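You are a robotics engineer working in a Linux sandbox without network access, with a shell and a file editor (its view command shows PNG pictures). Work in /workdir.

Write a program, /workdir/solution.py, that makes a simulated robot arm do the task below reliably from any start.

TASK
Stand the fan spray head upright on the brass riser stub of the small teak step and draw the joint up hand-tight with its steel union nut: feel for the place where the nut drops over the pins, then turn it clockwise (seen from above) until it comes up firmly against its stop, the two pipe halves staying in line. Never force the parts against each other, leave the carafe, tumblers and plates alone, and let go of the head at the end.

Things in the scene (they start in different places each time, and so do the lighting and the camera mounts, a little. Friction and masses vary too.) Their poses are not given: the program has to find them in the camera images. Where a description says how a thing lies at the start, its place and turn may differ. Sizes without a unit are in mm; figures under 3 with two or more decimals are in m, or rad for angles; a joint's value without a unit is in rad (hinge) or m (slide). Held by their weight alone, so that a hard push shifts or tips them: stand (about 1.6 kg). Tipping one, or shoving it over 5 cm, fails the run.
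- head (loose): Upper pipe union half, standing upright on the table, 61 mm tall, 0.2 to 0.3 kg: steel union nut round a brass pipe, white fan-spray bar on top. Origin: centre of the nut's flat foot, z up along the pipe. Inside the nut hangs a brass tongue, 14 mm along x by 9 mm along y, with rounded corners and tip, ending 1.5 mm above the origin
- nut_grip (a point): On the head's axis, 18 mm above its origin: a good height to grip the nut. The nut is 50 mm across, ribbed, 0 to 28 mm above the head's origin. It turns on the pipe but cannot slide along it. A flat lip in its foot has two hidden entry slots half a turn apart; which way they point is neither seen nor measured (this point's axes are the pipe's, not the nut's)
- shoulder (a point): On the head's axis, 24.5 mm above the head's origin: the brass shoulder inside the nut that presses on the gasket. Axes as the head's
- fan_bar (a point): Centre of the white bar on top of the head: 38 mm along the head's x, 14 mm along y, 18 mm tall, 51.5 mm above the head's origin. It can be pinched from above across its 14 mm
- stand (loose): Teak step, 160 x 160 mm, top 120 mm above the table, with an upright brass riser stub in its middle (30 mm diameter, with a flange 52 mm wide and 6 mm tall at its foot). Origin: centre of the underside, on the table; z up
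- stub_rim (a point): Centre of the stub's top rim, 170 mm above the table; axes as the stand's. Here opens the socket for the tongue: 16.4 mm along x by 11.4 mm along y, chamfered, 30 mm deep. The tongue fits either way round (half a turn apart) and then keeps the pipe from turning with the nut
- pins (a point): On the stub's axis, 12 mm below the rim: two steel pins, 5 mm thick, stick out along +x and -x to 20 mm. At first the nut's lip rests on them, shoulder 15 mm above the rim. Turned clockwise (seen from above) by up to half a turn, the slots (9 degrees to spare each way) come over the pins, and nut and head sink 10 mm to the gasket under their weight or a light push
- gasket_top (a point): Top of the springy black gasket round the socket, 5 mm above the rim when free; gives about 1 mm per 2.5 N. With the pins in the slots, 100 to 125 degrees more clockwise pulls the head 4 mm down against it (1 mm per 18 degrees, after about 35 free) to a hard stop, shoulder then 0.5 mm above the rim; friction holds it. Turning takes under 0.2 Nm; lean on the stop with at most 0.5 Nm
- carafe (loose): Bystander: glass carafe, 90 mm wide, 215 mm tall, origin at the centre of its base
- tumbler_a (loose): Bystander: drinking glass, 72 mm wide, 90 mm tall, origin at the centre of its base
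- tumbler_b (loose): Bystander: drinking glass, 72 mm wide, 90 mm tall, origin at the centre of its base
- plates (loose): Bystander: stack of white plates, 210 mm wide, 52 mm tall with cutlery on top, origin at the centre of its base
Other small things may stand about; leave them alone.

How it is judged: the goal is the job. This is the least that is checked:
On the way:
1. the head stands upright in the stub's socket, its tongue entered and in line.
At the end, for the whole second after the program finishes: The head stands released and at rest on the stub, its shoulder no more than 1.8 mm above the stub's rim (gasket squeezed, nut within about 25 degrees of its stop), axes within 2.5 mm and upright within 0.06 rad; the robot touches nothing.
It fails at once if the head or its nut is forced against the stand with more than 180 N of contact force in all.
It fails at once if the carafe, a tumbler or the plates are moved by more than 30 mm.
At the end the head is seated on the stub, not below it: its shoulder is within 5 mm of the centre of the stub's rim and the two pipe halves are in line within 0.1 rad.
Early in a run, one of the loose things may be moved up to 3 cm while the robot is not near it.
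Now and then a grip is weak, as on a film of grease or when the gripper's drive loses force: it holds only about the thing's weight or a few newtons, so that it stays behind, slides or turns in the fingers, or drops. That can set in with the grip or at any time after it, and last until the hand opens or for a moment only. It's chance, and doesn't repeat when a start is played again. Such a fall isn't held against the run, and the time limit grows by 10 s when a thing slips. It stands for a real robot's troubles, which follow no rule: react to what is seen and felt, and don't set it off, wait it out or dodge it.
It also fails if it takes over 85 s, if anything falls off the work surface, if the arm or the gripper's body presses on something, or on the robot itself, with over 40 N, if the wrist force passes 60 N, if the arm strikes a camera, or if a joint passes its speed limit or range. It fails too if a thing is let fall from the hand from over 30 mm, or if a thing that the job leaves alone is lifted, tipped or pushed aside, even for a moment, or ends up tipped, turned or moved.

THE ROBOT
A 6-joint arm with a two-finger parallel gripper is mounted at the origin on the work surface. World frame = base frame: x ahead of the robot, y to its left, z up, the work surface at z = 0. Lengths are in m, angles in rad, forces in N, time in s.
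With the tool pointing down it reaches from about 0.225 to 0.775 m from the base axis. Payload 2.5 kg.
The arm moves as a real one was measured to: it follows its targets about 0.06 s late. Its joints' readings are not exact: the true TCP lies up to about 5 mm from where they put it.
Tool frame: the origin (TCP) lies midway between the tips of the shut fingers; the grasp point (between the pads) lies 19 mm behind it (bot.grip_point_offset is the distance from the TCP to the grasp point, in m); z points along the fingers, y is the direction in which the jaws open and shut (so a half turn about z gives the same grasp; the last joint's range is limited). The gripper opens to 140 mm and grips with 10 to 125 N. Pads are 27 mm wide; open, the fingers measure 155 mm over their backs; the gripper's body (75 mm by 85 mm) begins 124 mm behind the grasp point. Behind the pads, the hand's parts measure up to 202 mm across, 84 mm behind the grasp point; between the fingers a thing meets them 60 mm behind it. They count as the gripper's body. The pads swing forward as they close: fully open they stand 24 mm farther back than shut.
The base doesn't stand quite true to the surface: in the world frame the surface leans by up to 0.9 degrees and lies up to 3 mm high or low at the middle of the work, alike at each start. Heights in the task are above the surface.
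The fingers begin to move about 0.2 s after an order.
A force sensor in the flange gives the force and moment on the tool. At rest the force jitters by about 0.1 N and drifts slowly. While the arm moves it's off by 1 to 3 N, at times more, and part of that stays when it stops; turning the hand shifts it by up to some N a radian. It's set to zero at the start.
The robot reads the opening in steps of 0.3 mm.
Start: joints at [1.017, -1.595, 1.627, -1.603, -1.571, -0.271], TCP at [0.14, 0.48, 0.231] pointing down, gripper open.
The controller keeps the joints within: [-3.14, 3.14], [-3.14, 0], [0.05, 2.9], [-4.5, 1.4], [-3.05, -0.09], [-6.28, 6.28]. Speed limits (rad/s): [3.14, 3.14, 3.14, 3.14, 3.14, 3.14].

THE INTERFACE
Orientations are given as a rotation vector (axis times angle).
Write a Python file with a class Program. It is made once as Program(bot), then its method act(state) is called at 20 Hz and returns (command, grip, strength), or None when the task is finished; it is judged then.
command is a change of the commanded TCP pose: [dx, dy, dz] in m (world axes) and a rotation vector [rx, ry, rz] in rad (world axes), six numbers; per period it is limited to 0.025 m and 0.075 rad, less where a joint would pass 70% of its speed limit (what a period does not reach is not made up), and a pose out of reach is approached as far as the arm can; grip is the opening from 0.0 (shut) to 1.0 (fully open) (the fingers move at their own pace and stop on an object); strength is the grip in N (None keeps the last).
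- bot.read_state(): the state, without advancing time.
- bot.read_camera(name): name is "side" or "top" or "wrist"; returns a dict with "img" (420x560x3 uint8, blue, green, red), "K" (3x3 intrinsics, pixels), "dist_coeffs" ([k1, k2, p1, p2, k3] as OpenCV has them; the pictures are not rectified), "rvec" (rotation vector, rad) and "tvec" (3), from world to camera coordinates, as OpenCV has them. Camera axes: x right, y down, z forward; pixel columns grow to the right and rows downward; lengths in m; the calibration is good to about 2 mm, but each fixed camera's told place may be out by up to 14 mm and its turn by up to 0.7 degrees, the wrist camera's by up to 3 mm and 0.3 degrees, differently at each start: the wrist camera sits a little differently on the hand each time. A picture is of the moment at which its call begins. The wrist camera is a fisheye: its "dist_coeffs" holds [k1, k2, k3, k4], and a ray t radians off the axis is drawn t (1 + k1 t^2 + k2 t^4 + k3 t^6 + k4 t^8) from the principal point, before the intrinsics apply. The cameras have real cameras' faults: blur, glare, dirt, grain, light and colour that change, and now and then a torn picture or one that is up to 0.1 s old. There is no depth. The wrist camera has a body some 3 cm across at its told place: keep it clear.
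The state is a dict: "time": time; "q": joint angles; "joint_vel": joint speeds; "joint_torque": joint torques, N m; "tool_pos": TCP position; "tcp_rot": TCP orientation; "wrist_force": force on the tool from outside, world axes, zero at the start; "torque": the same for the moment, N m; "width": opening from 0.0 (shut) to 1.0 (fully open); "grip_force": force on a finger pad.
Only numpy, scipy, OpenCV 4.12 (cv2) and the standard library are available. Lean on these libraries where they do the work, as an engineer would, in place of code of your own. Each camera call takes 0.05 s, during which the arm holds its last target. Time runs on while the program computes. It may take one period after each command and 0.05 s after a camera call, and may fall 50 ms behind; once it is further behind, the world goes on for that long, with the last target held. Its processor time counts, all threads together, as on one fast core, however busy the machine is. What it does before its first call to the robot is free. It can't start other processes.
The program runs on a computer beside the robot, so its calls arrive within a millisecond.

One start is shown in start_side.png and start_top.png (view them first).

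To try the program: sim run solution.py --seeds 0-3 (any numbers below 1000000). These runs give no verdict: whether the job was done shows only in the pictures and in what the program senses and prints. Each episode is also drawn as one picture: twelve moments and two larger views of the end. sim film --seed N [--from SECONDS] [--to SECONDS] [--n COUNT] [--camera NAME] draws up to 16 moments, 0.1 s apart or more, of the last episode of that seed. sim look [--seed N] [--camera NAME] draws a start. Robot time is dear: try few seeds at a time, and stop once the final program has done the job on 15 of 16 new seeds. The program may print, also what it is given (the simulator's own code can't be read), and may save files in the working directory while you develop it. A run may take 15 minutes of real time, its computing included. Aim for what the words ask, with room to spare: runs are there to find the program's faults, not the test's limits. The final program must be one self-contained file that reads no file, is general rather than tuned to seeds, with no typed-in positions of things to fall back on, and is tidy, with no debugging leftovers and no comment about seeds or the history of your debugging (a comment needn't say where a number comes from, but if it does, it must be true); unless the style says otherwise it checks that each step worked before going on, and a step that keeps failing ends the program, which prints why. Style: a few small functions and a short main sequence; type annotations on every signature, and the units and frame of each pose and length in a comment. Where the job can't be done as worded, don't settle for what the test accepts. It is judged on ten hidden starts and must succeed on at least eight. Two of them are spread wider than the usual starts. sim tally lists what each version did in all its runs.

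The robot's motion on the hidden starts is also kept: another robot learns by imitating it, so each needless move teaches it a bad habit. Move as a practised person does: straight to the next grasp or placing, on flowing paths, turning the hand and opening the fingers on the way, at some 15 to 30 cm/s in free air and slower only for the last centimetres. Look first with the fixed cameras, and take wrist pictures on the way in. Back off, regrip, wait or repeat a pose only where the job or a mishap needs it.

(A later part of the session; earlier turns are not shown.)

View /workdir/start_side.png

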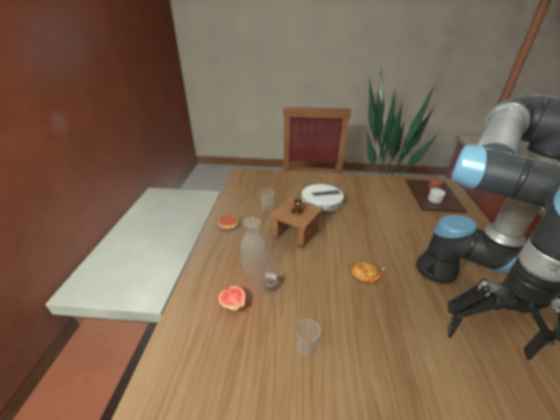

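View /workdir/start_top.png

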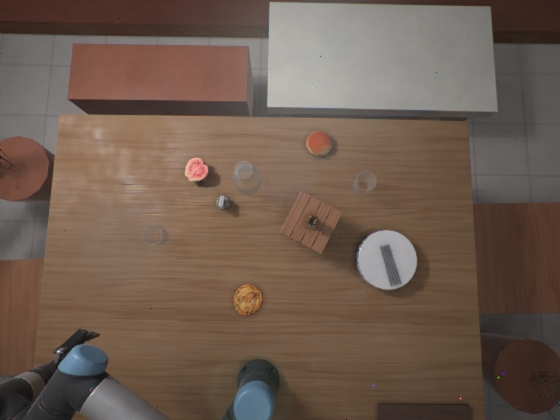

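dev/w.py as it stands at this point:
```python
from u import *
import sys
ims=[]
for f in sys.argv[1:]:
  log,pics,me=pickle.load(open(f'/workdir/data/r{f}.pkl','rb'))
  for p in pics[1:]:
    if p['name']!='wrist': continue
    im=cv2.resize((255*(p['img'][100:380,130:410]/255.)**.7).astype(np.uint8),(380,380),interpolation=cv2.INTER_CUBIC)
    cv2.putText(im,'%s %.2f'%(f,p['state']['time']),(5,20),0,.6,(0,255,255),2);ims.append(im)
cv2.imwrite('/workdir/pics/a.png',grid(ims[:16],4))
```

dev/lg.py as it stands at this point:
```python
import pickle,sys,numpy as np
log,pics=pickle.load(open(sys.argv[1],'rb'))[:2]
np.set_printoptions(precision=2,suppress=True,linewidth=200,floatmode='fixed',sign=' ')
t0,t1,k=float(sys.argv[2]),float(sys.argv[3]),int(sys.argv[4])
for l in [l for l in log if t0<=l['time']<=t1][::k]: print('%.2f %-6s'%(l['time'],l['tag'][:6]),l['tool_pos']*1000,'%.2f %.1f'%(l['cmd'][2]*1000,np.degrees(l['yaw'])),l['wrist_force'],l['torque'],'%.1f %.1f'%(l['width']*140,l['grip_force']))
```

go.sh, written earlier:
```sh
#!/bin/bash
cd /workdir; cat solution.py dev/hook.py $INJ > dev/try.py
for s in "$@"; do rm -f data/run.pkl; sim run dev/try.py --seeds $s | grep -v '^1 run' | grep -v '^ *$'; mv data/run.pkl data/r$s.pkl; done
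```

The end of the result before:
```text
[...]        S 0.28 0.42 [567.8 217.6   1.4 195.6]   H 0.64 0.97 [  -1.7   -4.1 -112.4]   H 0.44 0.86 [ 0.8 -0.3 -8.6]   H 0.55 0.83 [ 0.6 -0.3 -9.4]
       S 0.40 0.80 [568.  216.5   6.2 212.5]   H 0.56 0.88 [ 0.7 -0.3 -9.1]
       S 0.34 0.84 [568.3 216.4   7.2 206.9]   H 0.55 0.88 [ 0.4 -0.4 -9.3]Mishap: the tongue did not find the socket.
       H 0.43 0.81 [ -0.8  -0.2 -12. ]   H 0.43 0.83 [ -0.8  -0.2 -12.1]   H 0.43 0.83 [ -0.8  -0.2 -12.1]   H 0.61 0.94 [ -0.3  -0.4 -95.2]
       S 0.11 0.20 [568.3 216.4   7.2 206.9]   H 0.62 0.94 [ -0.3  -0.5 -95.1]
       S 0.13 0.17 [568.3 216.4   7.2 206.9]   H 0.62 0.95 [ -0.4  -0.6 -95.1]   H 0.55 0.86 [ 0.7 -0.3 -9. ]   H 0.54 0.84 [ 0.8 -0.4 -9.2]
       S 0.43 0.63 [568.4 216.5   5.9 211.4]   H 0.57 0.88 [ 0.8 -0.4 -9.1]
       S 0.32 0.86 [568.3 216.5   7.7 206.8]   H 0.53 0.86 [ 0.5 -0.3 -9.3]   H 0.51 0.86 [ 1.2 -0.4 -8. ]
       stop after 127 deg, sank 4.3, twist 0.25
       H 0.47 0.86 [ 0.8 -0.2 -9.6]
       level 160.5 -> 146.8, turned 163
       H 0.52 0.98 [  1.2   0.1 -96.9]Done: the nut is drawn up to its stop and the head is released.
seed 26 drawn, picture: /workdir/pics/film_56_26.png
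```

```bash
cd /workdir && cat -n solution.py | sed -n 1,520p
```

```bash
cd /workdir && cat -n solution.py | sed -n 520,1000p
```

```bash
cd /workdir && cat dev/go.sh dev/hook.py dev/iG.py dev/w.py dev/lg.py; python3 dev/w.py 23; python3 dev/lg.py data/r23.pkl 6 16 3
```

```text
     1	"""Stand the fan spray head on the riser stub and draw up its union nut.
     2	
     3	The top camera finds the parts roughly and the wrist camera measures them on the way in.
     4	The nut is gripped once: the same grip carries the head, enters the tongue and turns the nut.
     5	
     6	Lengths are in m, angles in rad, forces in N, moments in Nm and times in s. A pose is
     7	[x, y, z, yaw], in the world frame unless said otherwise. The hand frame has its origin at
     8	the TCP, z up, x towards the wrist camera and y along the jaws; `held` is always the head's
     9	pose in the hand frame.
    10	"""
    11	
    12	from __future__ import annotations
    13	
    14	from dataclasses import dataclass, replace
    15	from typing import Any, Callable, Generator, NamedTuple, Optional, Sequence
    16	
    17	import cv2
    18	import numpy as np
    19	from scipy.spatial.transform import Rotation
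    20	
    21	cv2.setNumThreads(1)
    22	
    23	Array = np.ndarray
    24	Shape = Callable[[Array, Array], Array]  # true at the (x, y) that lie inside it
    25	Steps = Generator[None, None, Any]  # yields once per control period
    26	MM, DEG, PERIOD = 1e-3, np.pi / 180, 0.05
    27	X, Y, Z = np.eye(3)
    28	
    29	# The head: m in its own frame.
    30	NUT_RADIUS, NUT_TOP, BAR_TOP = 25 * MM, 28 * MM, 61 * MM
    31	BAR_HALF = (19 * MM, 7 * MM)
    32	HOLE_XS, HOLE_RADIUS = np.arange(-2, 3) * 7 * MM, 2 * MM  # the dark nozzle holes in the bar's top
    33	
    34	# The stand: m in its own frame.
    35	DECK, DECK_HALF, FLANGE_TOP, FLANGE_RADIUS = 120 * MM, 80 * MM, 126 * MM, 26 * MM
    36	GAP_YS = np.arange(-1, 2) * 40 * MM  # the dark gaps between the slats, which run along x
    37	GASKET_TOP = 175 * MM
    38	
    39	# Levels: heights of the head's origin in the stand's frame, m.
    40	HOVER, ON_PINS, ON_GASKET, TIGHT = GASKET_TOP + 12 * MM, 160.5 * MM, 150.5 * MM, 146 * MM
    41	
    42	CARAFE_RADIUS, CARAFE_TOP = 45 * MM, 215 * MM  # m in its own frame
    43	
    44	# Colour contrasts, as weights on (blue, green, red).
    45	RED, BLUE, GREY = np.float32([0, 0.2, 0.8]), np.float32([0.6, 0.4, 0]), np.float32([0.3, 0.4, 0.3])
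    46	COOL, YELLOW = np.float32([1, 0, -1]), np.float32([-0.6, 1, -0.4])
    47	
    48	
    49	class Mishap(Exception):
    50	    """A step went wrong but can be tried again; the text says what happened."""
    51	
    52	
    53	class Failure(Exception):
    54	    """The job cannot be finished; the text says why."""
    55	
    56	
    57	# ---------------------------------------------------------------- geometry
    58	
    59	
    60	def wrap(angle: float, period: float = 2 * np.pi) -> float:
    61	    """The angle brought within half a period of zero."""
    62	    return (angle + period / 2) % period - period / 2
    63	
    64	
    65	def turn(yaw: float) -> Array:
    66	    """Rotation matrix about z."""
    67	    c, s = np.cos(yaw), np.sin(yaw)
    68	    return np.array([[c, -s, 0], [s, c, 0], [0, 0, 1]])
    69	
    70	
    71	def place(pose: Array, points: Array) -> Array:
    72	    """World positions of points given in the frame of pose."""
    73	    return points @ turn(pose[3]).T + pose[:3]
    74	
    75	
    76	def local(pose: Array, points: Array) -> Array:
    77	    """World points as seen in the frame of pose."""
    78	    return (points - pose[:3]) @ turn(pose[3])
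    79	
    80	
    81	def above(pose: Array, height: float, yaw: float) -> Array:
    82	    """The pose so high over another, with its own yaw."""
    83	    return np.append(pose[:3] + height * Z, yaw)
    84	
    85	
    86	def distance(a: Array, b: Array) -> Array:
    87	    """Horizontal distance between points or poses."""
    88	    return np.linalg.norm(a[..., :2] - b[..., :2], axis=-1)
    89	
    90	
    91	def bearing(a: Array, b: Array) -> float:
    92	    """Horizontal direction from a to b."""
    93	    return np.arctan2(b[1] - a[1], b[0] - a[0])
    94	
    95	
    96	def grid(centre: Array, ticks: Array) -> Array:
    97	    """Points of a level grid round centre; rows run along x and columns along y."""
    98	    return centre[:3] + ticks[:, None, None] * X + ticks[:, None] * Y
    99	
   100	
   101	# ---------------------------------------------------------------- pictures
   102	
   103	
   104	@dataclass
   105	class View:
   106	    """A picture and its camera: x_camera = rot @ (x_world - eye)."""
   107	
   108	    img: Array
   109	    intrinsics: Array
   110	    dist: Array
   111	    rot: Array
   112	    eye: Array  # m, world
   113	    hand: Optional[Array] = None  # the hand's pose, where what it hides is to be left out
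   114	
   115	    def project(self, points: Array) -> Array:
   116	        """Pixels (..., 2) of world points (..., 3)."""
   117	        seen = (points.reshape(-1, 1, 3) - self.eye) @ self.rot.T
   118	        if len(self.dist) == 4:
   119	            flat = seen[..., :2] / np.maximum(seen[..., 2:], MM)
   120	            pixels = cv2.fisheye.distortPoints(flat, self.intrinsics, self.dist)
   121	        else:
   122	            pixels = cv2.projectPoints(seen, np.zeros(3), np.zeros(3), self.intrinsics, self.dist)[0]
   123	        return pixels.reshape(*points.shape[:-1], 2)
   124	
   125	    def sample(self, pixels: Array) -> Array:
   126	        """Colours at a 2-D grid of pixels, lifted off zero so that ratios stay calm in the dark."""
   127	        return cv2.remap(self.img, np.float32(pixels), None, cv2.INTER_CUBIC, None, cv2.BORDER_REPLICATE).clip(0) + 12
   128	
   129	    def clear(self, points: Array) -> Array:
   130	        """Which world points are seen past the fingers and a head held in them."""
   131	        if self.hand is None:
   132	            return np.ones(points.shape[:-1], bool)
   133	        rays = points - self.eye
   134	        at_tips = self.eye + rays * (self.hand[2] - self.eye[2]) / np.minimum(rays[..., 2:], -MM)
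   135	        x, y, _ = np.moveaxis(local(self.hand, at_tips), -1, 0)
   136	        return (x > 16 * MM - 0.5 * np.clip(np.abs(y) - 40 * MM, 0, 70 * MM)) & (np.hypot(x, y) > 29 * MM)
   137	
   138	    def plan(self, centre: Array, cells: int, step: float) -> tuple[Array, Array]:
   139	        """Log colours on a level grid that reaches cells * step from centre, and where it is clear of the hand."""
   140	        size, knots = 2 * cells + 1, 41
   141	        points = grid(centre, ((np.arange(knots + 2) - 0.5) / knots - 0.5) * size * step)
   142	        coarse = np.float32(np.dstack([self.project(points), self.clear(points)]))
   143	        index = np.float32((np.arange(size) + 0.5) * knots / size + 0.5)
   144	        fine = cv2.remap(coarse, *np.meshgrid(index, index), cv2.INTER_LINEAR)
   145	        return np.log(self.sample(fine[..., :2])), fine[..., 2] > 0.5
   146	
   147	
   148	# ---------------------------------------------------------------- finding a part by its patterns
   149	
   150	
   151	class Layer(NamedTuple):
   152	    """A level pattern on a part; m in the part's frame."""
   153	
   154	    height: float
   155	    half: float  # half the width of the patch that is compared
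   156	    colour: Array  # the contrast that is high inside the shape
   157	    shape: Shape
   158	    floor: float  # contrast below which a match counts for less
   159	    marks: bool = False  # match thin dark marks, not the colour itself
   160	    round: bool = False  # the same at every yaw
   161	
   162	
   163	def disc(radius: float) -> Shape:
   164	    return lambda x, y: np.hypot(x, y) < radius
   165	
   166	
   167	def holes(x: Array, y: Array) -> Array:
   168	    return np.hypot(np.abs(x[..., None] - HOLE_XS).min(-1), y) < HOLE_RADIUS
   169	
   170	
   171	def bar(x: Array, y: Array) -> Array:
   172	    return (np.abs(x) < BAR_HALF[0]) & (np.abs(y) < BAR_HALF[1]) & ~holes(x, y)
   173	
   174	
   175	def deck(x: Array, y: Array) -> Array:
   176	    return (np.maximum(np.abs(x), np.abs(y)) < DECK_HALF) & (np.hypot(x, y) > FLANGE_RADIUS)
   177	
   178	
   179	def gaps(x: Array, y: Array) -> Array:
   180	    return deck(x, y) & (np.abs(y[..., None] - GAP_YS).min(-1) < 1.5 * MM)
   181	
   182	
   183	HEAD = [
   184	    Layer(NUT_TOP - 4 * MM, 38 * MM, COOL, disc(NUT_RADIUS), 0.15, round=True),
   185	    Layer(BAR_TOP, 23 * MM, BLUE, bar, 0.15),
   186	    Layer(BAR_TOP, 18 * MM, GREY, holes, 0.04, marks=True),
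   187	]
   188	STAND = [
   189	    Layer(DECK, 76 * MM, RED, gaps, 0.02, marks=True),
   190	    Layer(FLANGE_TOP, 36 * MM, YELLOW, disc(FLANGE_RADIUS), 0.03, round=True),
   191	]
   192	STAND_AFAR = STAND + [Layer(GASKET_TOP - 2 * MM, 20 * MM, -RED, disc(14 * MM), 0.1, round=True)]
   193	STAND_NEAR = STAND + [Layer(DECK, 110 * MM, -YELLOW, deck, 0.015)]  # the held head may hide the stub
   194	CARAFE = [
   195	    Layer(60 * MM, 85 * MM, COOL, disc(CARAFE_RADIUS), 0.03, round=True),
   196	    Layer(190 * MM, 60 * MM, COOL, disc(28 * MM), 0.03, round=True),
   197	]
   198	
   199	
   200	def patterns(layer: Layer, half: int, step: float, yaws: Array) -> list[Array]:
   201	    """The layer's shape drawn at each yaw, reaching half * step from the part's origin, scaled for correlating."""
   202	    ticks = np.linspace(-half, half, 4 * half + 1) * step
   203	    drawing = cv2.GaussianBlur(np.float32(layer.shape(*np.meshgrid(ticks, ticks, indexing="ij"))), (0, 0), 1.2)
   204	    warps = (cv2.getRotationMatrix2D((2 * half, 2 * half), yaw / DEG, 0.5) - [0, 0, half] for yaw in yaws)
   205	    turned = (cv2.warpAffine(drawing, warp, (2 * half + 1,) * 2, borderMode=cv2.BORDER_REPLICATE) for warp in warps)
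   206	    return [(p - p.mean()) / (p.std() * p.size) for p in turned]
   207	
   208	
   209	def correlate(view: View, layer: Layer, centre: Array, cells: int, step: float, yaws: Array) -> Array:
   210	    """Normalised correlation [yaw, x, y] of a layer with the picture, for part origins on a grid round centre."""
   211	    half = round(layer.half / step)
   212	    colours, clear = view.plan(centre[:3] + layer.height * Z, cells + half, step)
   213	    plane, mask = colours @ layer.colour, np.float32(clear)
   214	    if layer.marks:
   215	        kernel = np.ones((2 * round(3.5 * MM / step) + 1,) * 2)
   216	        plane = np.minimum(cv2.morphologyEx(plane, cv2.MORPH_BLACKHAT, kernel), 0.5)
   217	    plane = (plane - plane.mean()) * mask
   218	    seen, total, squares = (cv2.blur(a, (2 * half + 1,) * 2)[half:-half, half:-half] for a in (mask, plane, plane**2))
   219	    mean = total / np.maximum(seen, 0.01)
   220	    maps = []
   221	    for pattern in patterns(layer, half, step, yaws[:1] if layer.round else yaws):
   222	        hidden = 0 if clear.all() else mean * cv2.matchTemplate(mask, pattern, cv2.TM_CCORR)
   223	        maps.append(cv2.matchTemplate(plane, pattern, cv2.TM_CCORR) - hidden)
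   224	    return np.array(maps) / np.sqrt(np.maximum(squares - mean * total, 0) + layer.floor**2)
   225	
   226	
   227	def search(
   228	    view: View, layers: list[Layer], centre: Array, reach: float, step: float, yaws: Array, avoid: Sequence[Array] = ()
   229	) -> tuple[Array, float]:
   230	    """The best matching pose within reach of centre and not at a spot to avoid, and its score (1 is perfect)."""
   231	    cells = round(reach / step)
   232	    score = sum(correlate(view, layer, centre, cells, step, yaws) for layer in layers) / len(layers)
   233	    origins = grid(centre, np.arange(-cells, cells + 1) * step)
   234	    for spot in avoid:
   235	        score[:, distance(origins, spot) < 70 * MM] = -1
   236	    k, row, col = np.unravel_index(score.argmax(), score.shape)
   237	    return np.append(origins[row, col], yaws[k]), score.max()
   238	
   239	
   240	def half_turn(count: int) -> Array:
   241	    """So many yaws, evenly spread over half a turn."""
   242	    return (np.arange(count) / count - 0.5) * np.pi
   243	
   244	
   245	# ---------------------------------------------------------------- measuring a part by its edges
   246	
   247	
   248	class Edges(NamedTuple):
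   249	    """Points on a part's edges, one to a row; m in the part's frame."""
   250	
   251	    points: Array
   252	    normals: Array
   253	    colours: Array  # the contrast that rises along the normal, or dips at a mark
   254	    marks: Array  # true for a thin dark line
   255	    weights: Array
   256	    twins: Array  # rows on to the point across a hole, or 0; the two give its centre whatever its size
   257	
   258	
   259	def edge(points: Array, normals: Array, colour: Array, mark: bool = False, weight: float = 1, twins: Any = 0) -> Edges:
   260	    vectors = (np.broadcast_to(v, points.shape) for v in (normals, colour))
   261	    return Edges(points, *vectors, *(np.broadcast_to(v, len(points)) for v in (mark, weight, twins)))
   262	
   263	
   264	def join(parts: list[Edges]) -> Edges:
   265	    return Edges(*map(np.concatenate, zip(*parts)))
   266	
   267	
   268	def circle(radius: float, height: float, count: int) -> tuple[Array, Array]:
   269	    """Points on a level circle, and their outward normals."""
   270	    normals = np.array([turn(a) @ X for a in np.arange(count) * 2 * np.pi / count])
   271	    return radius * normals + height * Z, normals
   272	
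   273	
   274	def head_edges() -> Edges:
   275	    rim, normals = circle(HOLE_RADIUS, BAR_TOP, 8)
   276	    rims = [edge(rim + x * X, normals, GREY, weight=1.5, twins=np.repeat([4, -4], 4)) for x in HOLE_XS]
   277	    return join(rims + [edge(*circle(NUT_RADIUS, NUT_TOP, 24), -1.5 * COOL, weight=0.75)])
   278	
   279	
   280	def stand_edges() -> Edges:
   281	    lines = np.concatenate([np.linspace([-74 * MM, y, DECK], [74 * MM, y, DECK], 30) for y in GAP_YS])
   282	    lines = lines[np.hypot(lines[:, 0], lines[:, 1]) > FLANGE_RADIUS + 5 * MM]
   283	    flange = edge(*circle(FLANGE_RADIUS, (DECK + FLANGE_TOP) / 2, 60), -4 * YELLOW)
   284	    return join([flange, edge(lines, Y, RED, mark=True)])
   285	
   286	
   287	def pad_edges() -> Edges:
   288	    """Outlines of the fully open pads as the wrist camera sees them; given in mm in the hand frame."""
   289	    parts = []
   290	    for side in (-1, 1):
   291	        face, back = side * 70.5, side * 76.3
   292	        for start, end, normal in (
   293	            ([-10, face, 24], [10, face, 24], -side * Y),
   294	            ([-13, face, 28], [-13, face, 60], -X),
   295	            ([13, back, 28], [13, back, 60], X),
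   296	        ):
   297	            parts.append(edge(np.linspace(start, end, 10) * MM, normal, RED))
   298	    return join(parts)
   299	
   300	
   301	HEAD_EDGES, STAND_EDGES, PAD_EDGES = head_edges(), stand_edges(), pad_edges()
   302	SPREAD = np.array([5 * MM, 5 * MM, 5 * MM, 0.1])  # how far a part's pose is expected from its guess
   303	
   304	
   305	def find_edges(view: View, edges: Edges, pixels: Array, across: Array, reach: int) -> tuple[Array, Array]:
   306	    """Offset, in units of across, of the strongest edge within reach of each pixel, and its contrast."""
   307	    ticks = np.arange(-2 * reach - 4, 2 * reach + 5) / 2
   308	    profiles = pixels[:, None] + ticks[:, None] * across[:, None]
   309	    along = across[:, None, ::-1] * [0.6, -0.6]
   310	    colours = view.sample(profiles - along) + view.sample(profiles + along)
   311	    shade = np.einsum("ntc,nc->nt", colours / colours.mean(1, keepdims=True), edges.colours)
   312	    shade = cv2.GaussianBlur(shade, (5, 1), 1.0)
   313	    rise, dip = shade[:, 6:-2] - shade[:, 2:-6], (shade[:, 8:] + shade[:, :-8]) / 2 - shade[:, 4:-4]
   314	    response = np.where(edges.marks[:, None], dip, rise)
   315	    rows, best = np.arange(len(pixels)), response[:, 1:-1].argmax(1) + 1
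   316	    before, peak, after = (response[rows, best + k] for k in (-1, 0, 1))
   317	    vertex = np.clip((after - before) / np.maximum(4 * peak - 2 * before - 2 * after, 1e-6), -1, 1)
   318	    offsets, contrast = ticks[4:-4][best] + vertex / 2, np.where(peak >= np.maximum(before, after), peak, 0)
   319	    twins = rows + edges.twins
   320	    return np.where(edges.twins, (offsets - offsets[twins]) / 2, offsets), np.minimum(contrast, contrast[twins])
   321	
   322	
   323	def robust_solve(slopes: Array, offsets: Array, trust: Array, prior: Array) -> Array:
   324	    """Solve slopes @ x = offsets with a unit pull towards prior, shedding outliers step by step."""
   325	    misses = offsets
   326	    for scale in (2.0, 1.0, 0.6, 0.4, 0.4):
   327	        weighted = slopes.T * trust / (1 + (misses / scale) ** 2)
   328	        x = np.linalg.solve(weighted @ slopes + np.eye(len(prior)), weighted @ offsets + prior)
   329	        misses = offsets - slopes @ x
   330	    return x
   331	
   332	
   333	def fit(view: View, edges: Edges, guess: Array, spread: Array = SPREAD, reach: int = 3) -> tuple[Array, float]:
   334	    """The pose that lays the edges on the picture, and the share of marks or outlines that fit, whichever is less."""
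   335	    clear = view.clear(place(guess, edges.points))
   336	    kinds = [clear & (edges.marks == kind) for kind in set(edges.marks)]
   337	    if min(kind.sum() for kind in kinds) < 12:
   338	        return guess, 0.0
   339	    points, pose = edges.points, guess
   340	    for window in (reach, (reach + 2) // 2, 2):
   341	        pixels = view.project(place(pose, points))
   342	        across = view.project(place(pose, points + 1.2 * MM * edges.normals)) - pixels
   343	        across /= np.minimum(np.linalg.norm(across, axis=1, keepdims=True), 1)  # at least one pixel long
   344	        offsets, contrast = find_edges(view, edges, pixels, across, window)
   345	        moved = np.array([view.project(place(pose + d / 100, points)) - pixels for d in np.diag(spread)])
   346	        slopes = 100 * (moved * across).sum(2).T / (across**2).sum(1, keepdims=True)
   347	        trust = (2 * clear * edges.weights * np.clip(contrast / 0.15, 0, 1)) ** 2
   348	        change = robust_solve(slopes, offsets, trust, (guess - pose) / spread)
   349	        pose = pose + change * spread
   350	    good = (np.abs(offsets - slopes @ change) < 0.9) & (contrast > 0.05)
   351	    return pose, min(good[kind].mean() for kind in kinds)
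   352	
   353	
   354	# ---------------------------------------------------------------- the arm
   355	
   356	SPEED, SPIN, RAMP = 0.28, 1.2, 0.5  # m/s and rad/s in free air; s to get up to speed
   357	FULL_OPENING, OPEN = 140 * MM, 76 * MM
   358	SHUT = 42 * MM  # squeezes the nut, but cannot catch the bar if the nut slips out
   359	GRIP = 30.0  # N
   360	SENSOR_LEVER = 0.26  # m from the force sensor down to the nut
   361	WRIST_LIMIT = 6.1  # rad, a little inside the last joint's range
   362	
   363	
   364	class Glide(NamedTuple):
   365	    """A smooth change of the hand's pose; glides that overlap in time add up."""
   366	
   367	    change: Array
   368	    start: float
   369	    seconds: float
   370	
   371	    def done(self, time: Array | float) -> Array:
   372	        """The part of the change made by this time."""
   373	        ramp = min(RAMP, self.seconds / 2)
   374	        t = np.clip(time - self.start, 0, self.seconds)
   375	        up, down = np.minimum(t, ramp), np.maximum(t - self.seconds + ramp, 0)
   376	        gained, lost = (u / 2 - ramp * np.sin(np.pi * u / ramp) / (2 * np.pi) for u in (up, down))
   377	        return np.multiply.outer((gained + t - up - lost) / (self.seconds - ramp), self.change)
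   378	
   379	
   380	def duration(change: Array, speed: float = SPEED) -> float:
   381	    """Seconds that a glide needs for this change of pose."""
   382	    cruise = max(np.linalg.norm(change[:3]) / speed, abs(change[3]) / SPIN)
   383	    return cruise + min(RAMP, 0.2 + cruise)
   384	
   385	
   386	def lift(height: float) -> Array:
   387	    """The change of pose that goes straight up."""
   388	    return np.array([0, 0, height, 0])
   389	
   390	
   391	class Arm:
   392	    """The robot with its tool pointing down: glides, fingers, force sensor and cameras."""
   393	
   394	    def __init__(self, bot: Any) -> None:
   395	        self.bot, self.state = bot, bot.read_state()
   396	        self.target = np.zeros(4)  # the pose last commanded; its yaw counts whole turns
   397	        self.target = self.home = self.hand()
   398	        self.opening = FULL_OPENING
   399	        self.clock = 0.0  # s of commanded motion
   400	        self.glides: list[Glide] = []
   401	        self.recent: list[Array] = []  # the last readings of force and moment, world axes
   402	        self.zero = np.zeros(6)  # the reading that counts as no contact
   403	        self.mount_error = np.zeros(3)  # of the wrist camera's told place; m, hand frame
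   404	
   405	    def hand(self) -> Array:
   406	        """The hand's measured pose."""
   407	        yaw = bearing(0 * X, Rotation.from_rotvec(self.state["tcp_rot"]).apply(X))
   408	        return np.append(self.state["tool_pos"], self.target[3] + wrap(yaw - self.target[3]))
   409	
   410	    def width(self) -> float:
   411	        return self.state["width"] * FULL_OPENING
   412	
   413	    def on_nut(self) -> bool:
   414	        return 47.2 * MM < self.width() < 52 * MM
   415	
   416	    def wrist_room(self, pose: Array) -> float:
   417	        """About how far the hand could still turn clockwise from this pose."""
   418	        hand = self.hand()
   419	        swing = bearing(0 * X, pose) - bearing(0 * X, hand)
   420	        return WRIST_LIMIT - self.state["q"][5] - swing + pose[3] - hand[3]
   421	
   422	    def goal(self) -> Array:
   423	        """The pose in which the present glides end."""
   424	        return self.target + sum(g.change - g.done(self.clock) for g in self.glides)
   425	
   426	    def time_left(self) -> float:
   427	        return max((g.start + g.seconds - self.clock for g in self.glides), default=0.0)
   428	
   429	    def glide(self, change: Array, seconds: float, delay: float = 0.0) -> None:
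   430	        self.glides.append(Glide(change, self.clock + delay, seconds))
   431	
   432	    def steer(self, goal: Array) -> None:
   433	        """Start a move to goal, or bend the present one to end there."""
   434	        change = goal - self.goal()
   435	        self.glide(change, max(duration(change), self.time_left()))
   436	
   437	    def until(self, seconds_left: float = 0.0) -> Steps:
   438	        """Run the glides until so much of them is left."""
   439	        while self.time_left() > seconds_left + 1e-6:
   440	            yield
   441	
   442	    def tare(self) -> None:
   443	        self.zero = np.median(self.recent, axis=0)
   444	
   445	    def feel(self) -> tuple[float, Array, float]:
   446	        """Upward force, level force [x, y] and moment about z on the tool since the last tare, world axes.
   447	
   448	        The level force comes from the moments, which drift far less than the force readings as the hand turns.
   449	        """
   450	        _, _, up, mx, my, mz = self.recent[-1] - self.zero
   451	        return up, np.array([-my, mx]) / SENSOR_LEVER, mz
   452	
   453	    def look(self, camera: str = "wrist") -> View:
   454	        self.state = self.bot.read_state()
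   455	        shot = self.bot.read_camera(camera)
   456	        rot = Rotation.from_rotvec(shot["rvec"]).as_matrix()
   457	        view = View(np.float32(shot["img"]), shot["K"], shot["dist_coeffs"], rot, -rot.T @ shot["tvec"])
   458	        if camera == "wrist":
   459	            view.hand = self.hand()
   460	            view.eye = view.eye - turn(view.hand[3]) @ self.mount_error
   461	        return view
   462	
   463	    def sense(self, state: dict[str, Any]) -> None:
   464	        self.state = state
   465	        self.recent = self.recent[-5:] + [np.concatenate([state["wrist_force"], state["torque"]])]
   466	
   467	    def command(self) -> tuple[Array, float, float]:
   468	        """Advance the glides by one period."""
   469	        step = sum((g.done(self.clock + PERIOD) - g.done(self.clock) for g in self.glides), np.zeros(4))
   470	        self.clock += PERIOD
   471	        self.glides = [g for g in self.glides if g.start + g.seconds > self.clock + 1e-6]
   472	        self.target = self.target + step
   473	        return np.concatenate([step[:3], step[3] * Z]), self.opening / FULL_OPENING, GRIP
   474	
   475	
   476	def wait(seconds: float) -> Steps:
   477	    for _ in range(round(seconds / PERIOD)):
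   478	        yield
   479	
   480	
   481	def comply(arm: Arm, held: Array, push: float, spin: float = 0.0, sink: float = 0.0) -> None:
   482	    """For one period: give way sideways, seek a downward push (N), sink (m/s) and turn the nut clockwise (rad/s)."""
   483	    up, side, _ = arm.feel()
   484	    yaw = arm.target[3]
   485	    step = (turn(yaw) - turn(yaw - spin * PERIOD)) @ held[:3]
   486	    step[:2] += np.clip(0.04 * MM * (side - np.clip(side, -0.6, 0.6)), -0.3 * MM, 0.3 * MM)
   487	    step[2] = min(0.035 * MM * (up - push), MM) - sink * PERIOD
   488	    arm.glide(np.append(step, -spin * PERIOD), PERIOD)
   489	
   490	
   491	# ---------------------------------------------------------------- seeing the scene
   492	
   493	WORKSPACE, WORKSPACE_HALF = np.array([0.5, 0.0, 0.0]), 0.45  # m, world: the square searched ahead of the base
   494	GRIP_HEIGHT = 8 * MM  # TCP over the head's origin when gripping: the pads cover the nut's upper two thirds
   495	LOOK_HEIGHT = 95 * MM  # TCP over the head's origin with the fingers clear above the bar
   496	
   497	
   498	@dataclass
   499	class Scene:
   500	    """The best known poses of the things on the table, and the top picture that first showed them."""
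   501	
   502	    head: Array
   503	    stand: Array
   504	    carafe: Array
   505	    top: View
   506	
   507	
   508	def calibrate_wrist_camera(arm: Arm) -> None:
   509	    """Measure the error of the camera's told place from where it sees the open pads."""
   510	    for _ in range(3):
   511	        view = replace(arm.look(), hand=None)
   512	        seen, quality = fit(view, PAD_EDGES, arm.hand(), np.array([3 * MM, 3 * MM, 3 * MM, 0.005]), reach=6)
   513	        if quality > 0.6:
   514	            arm.mount_error = local(arm.hand(), seen[:3])
   515	            return
   516	    print("The pads are not seen clearly: trusting the wrist camera's told place.")
   517	
   518	
   519	def locate(
   520	    arm: Arm, top: View, layers: list[Layer], yaws: Array, sure: float, avoid: Sequence[Array] = ()
```

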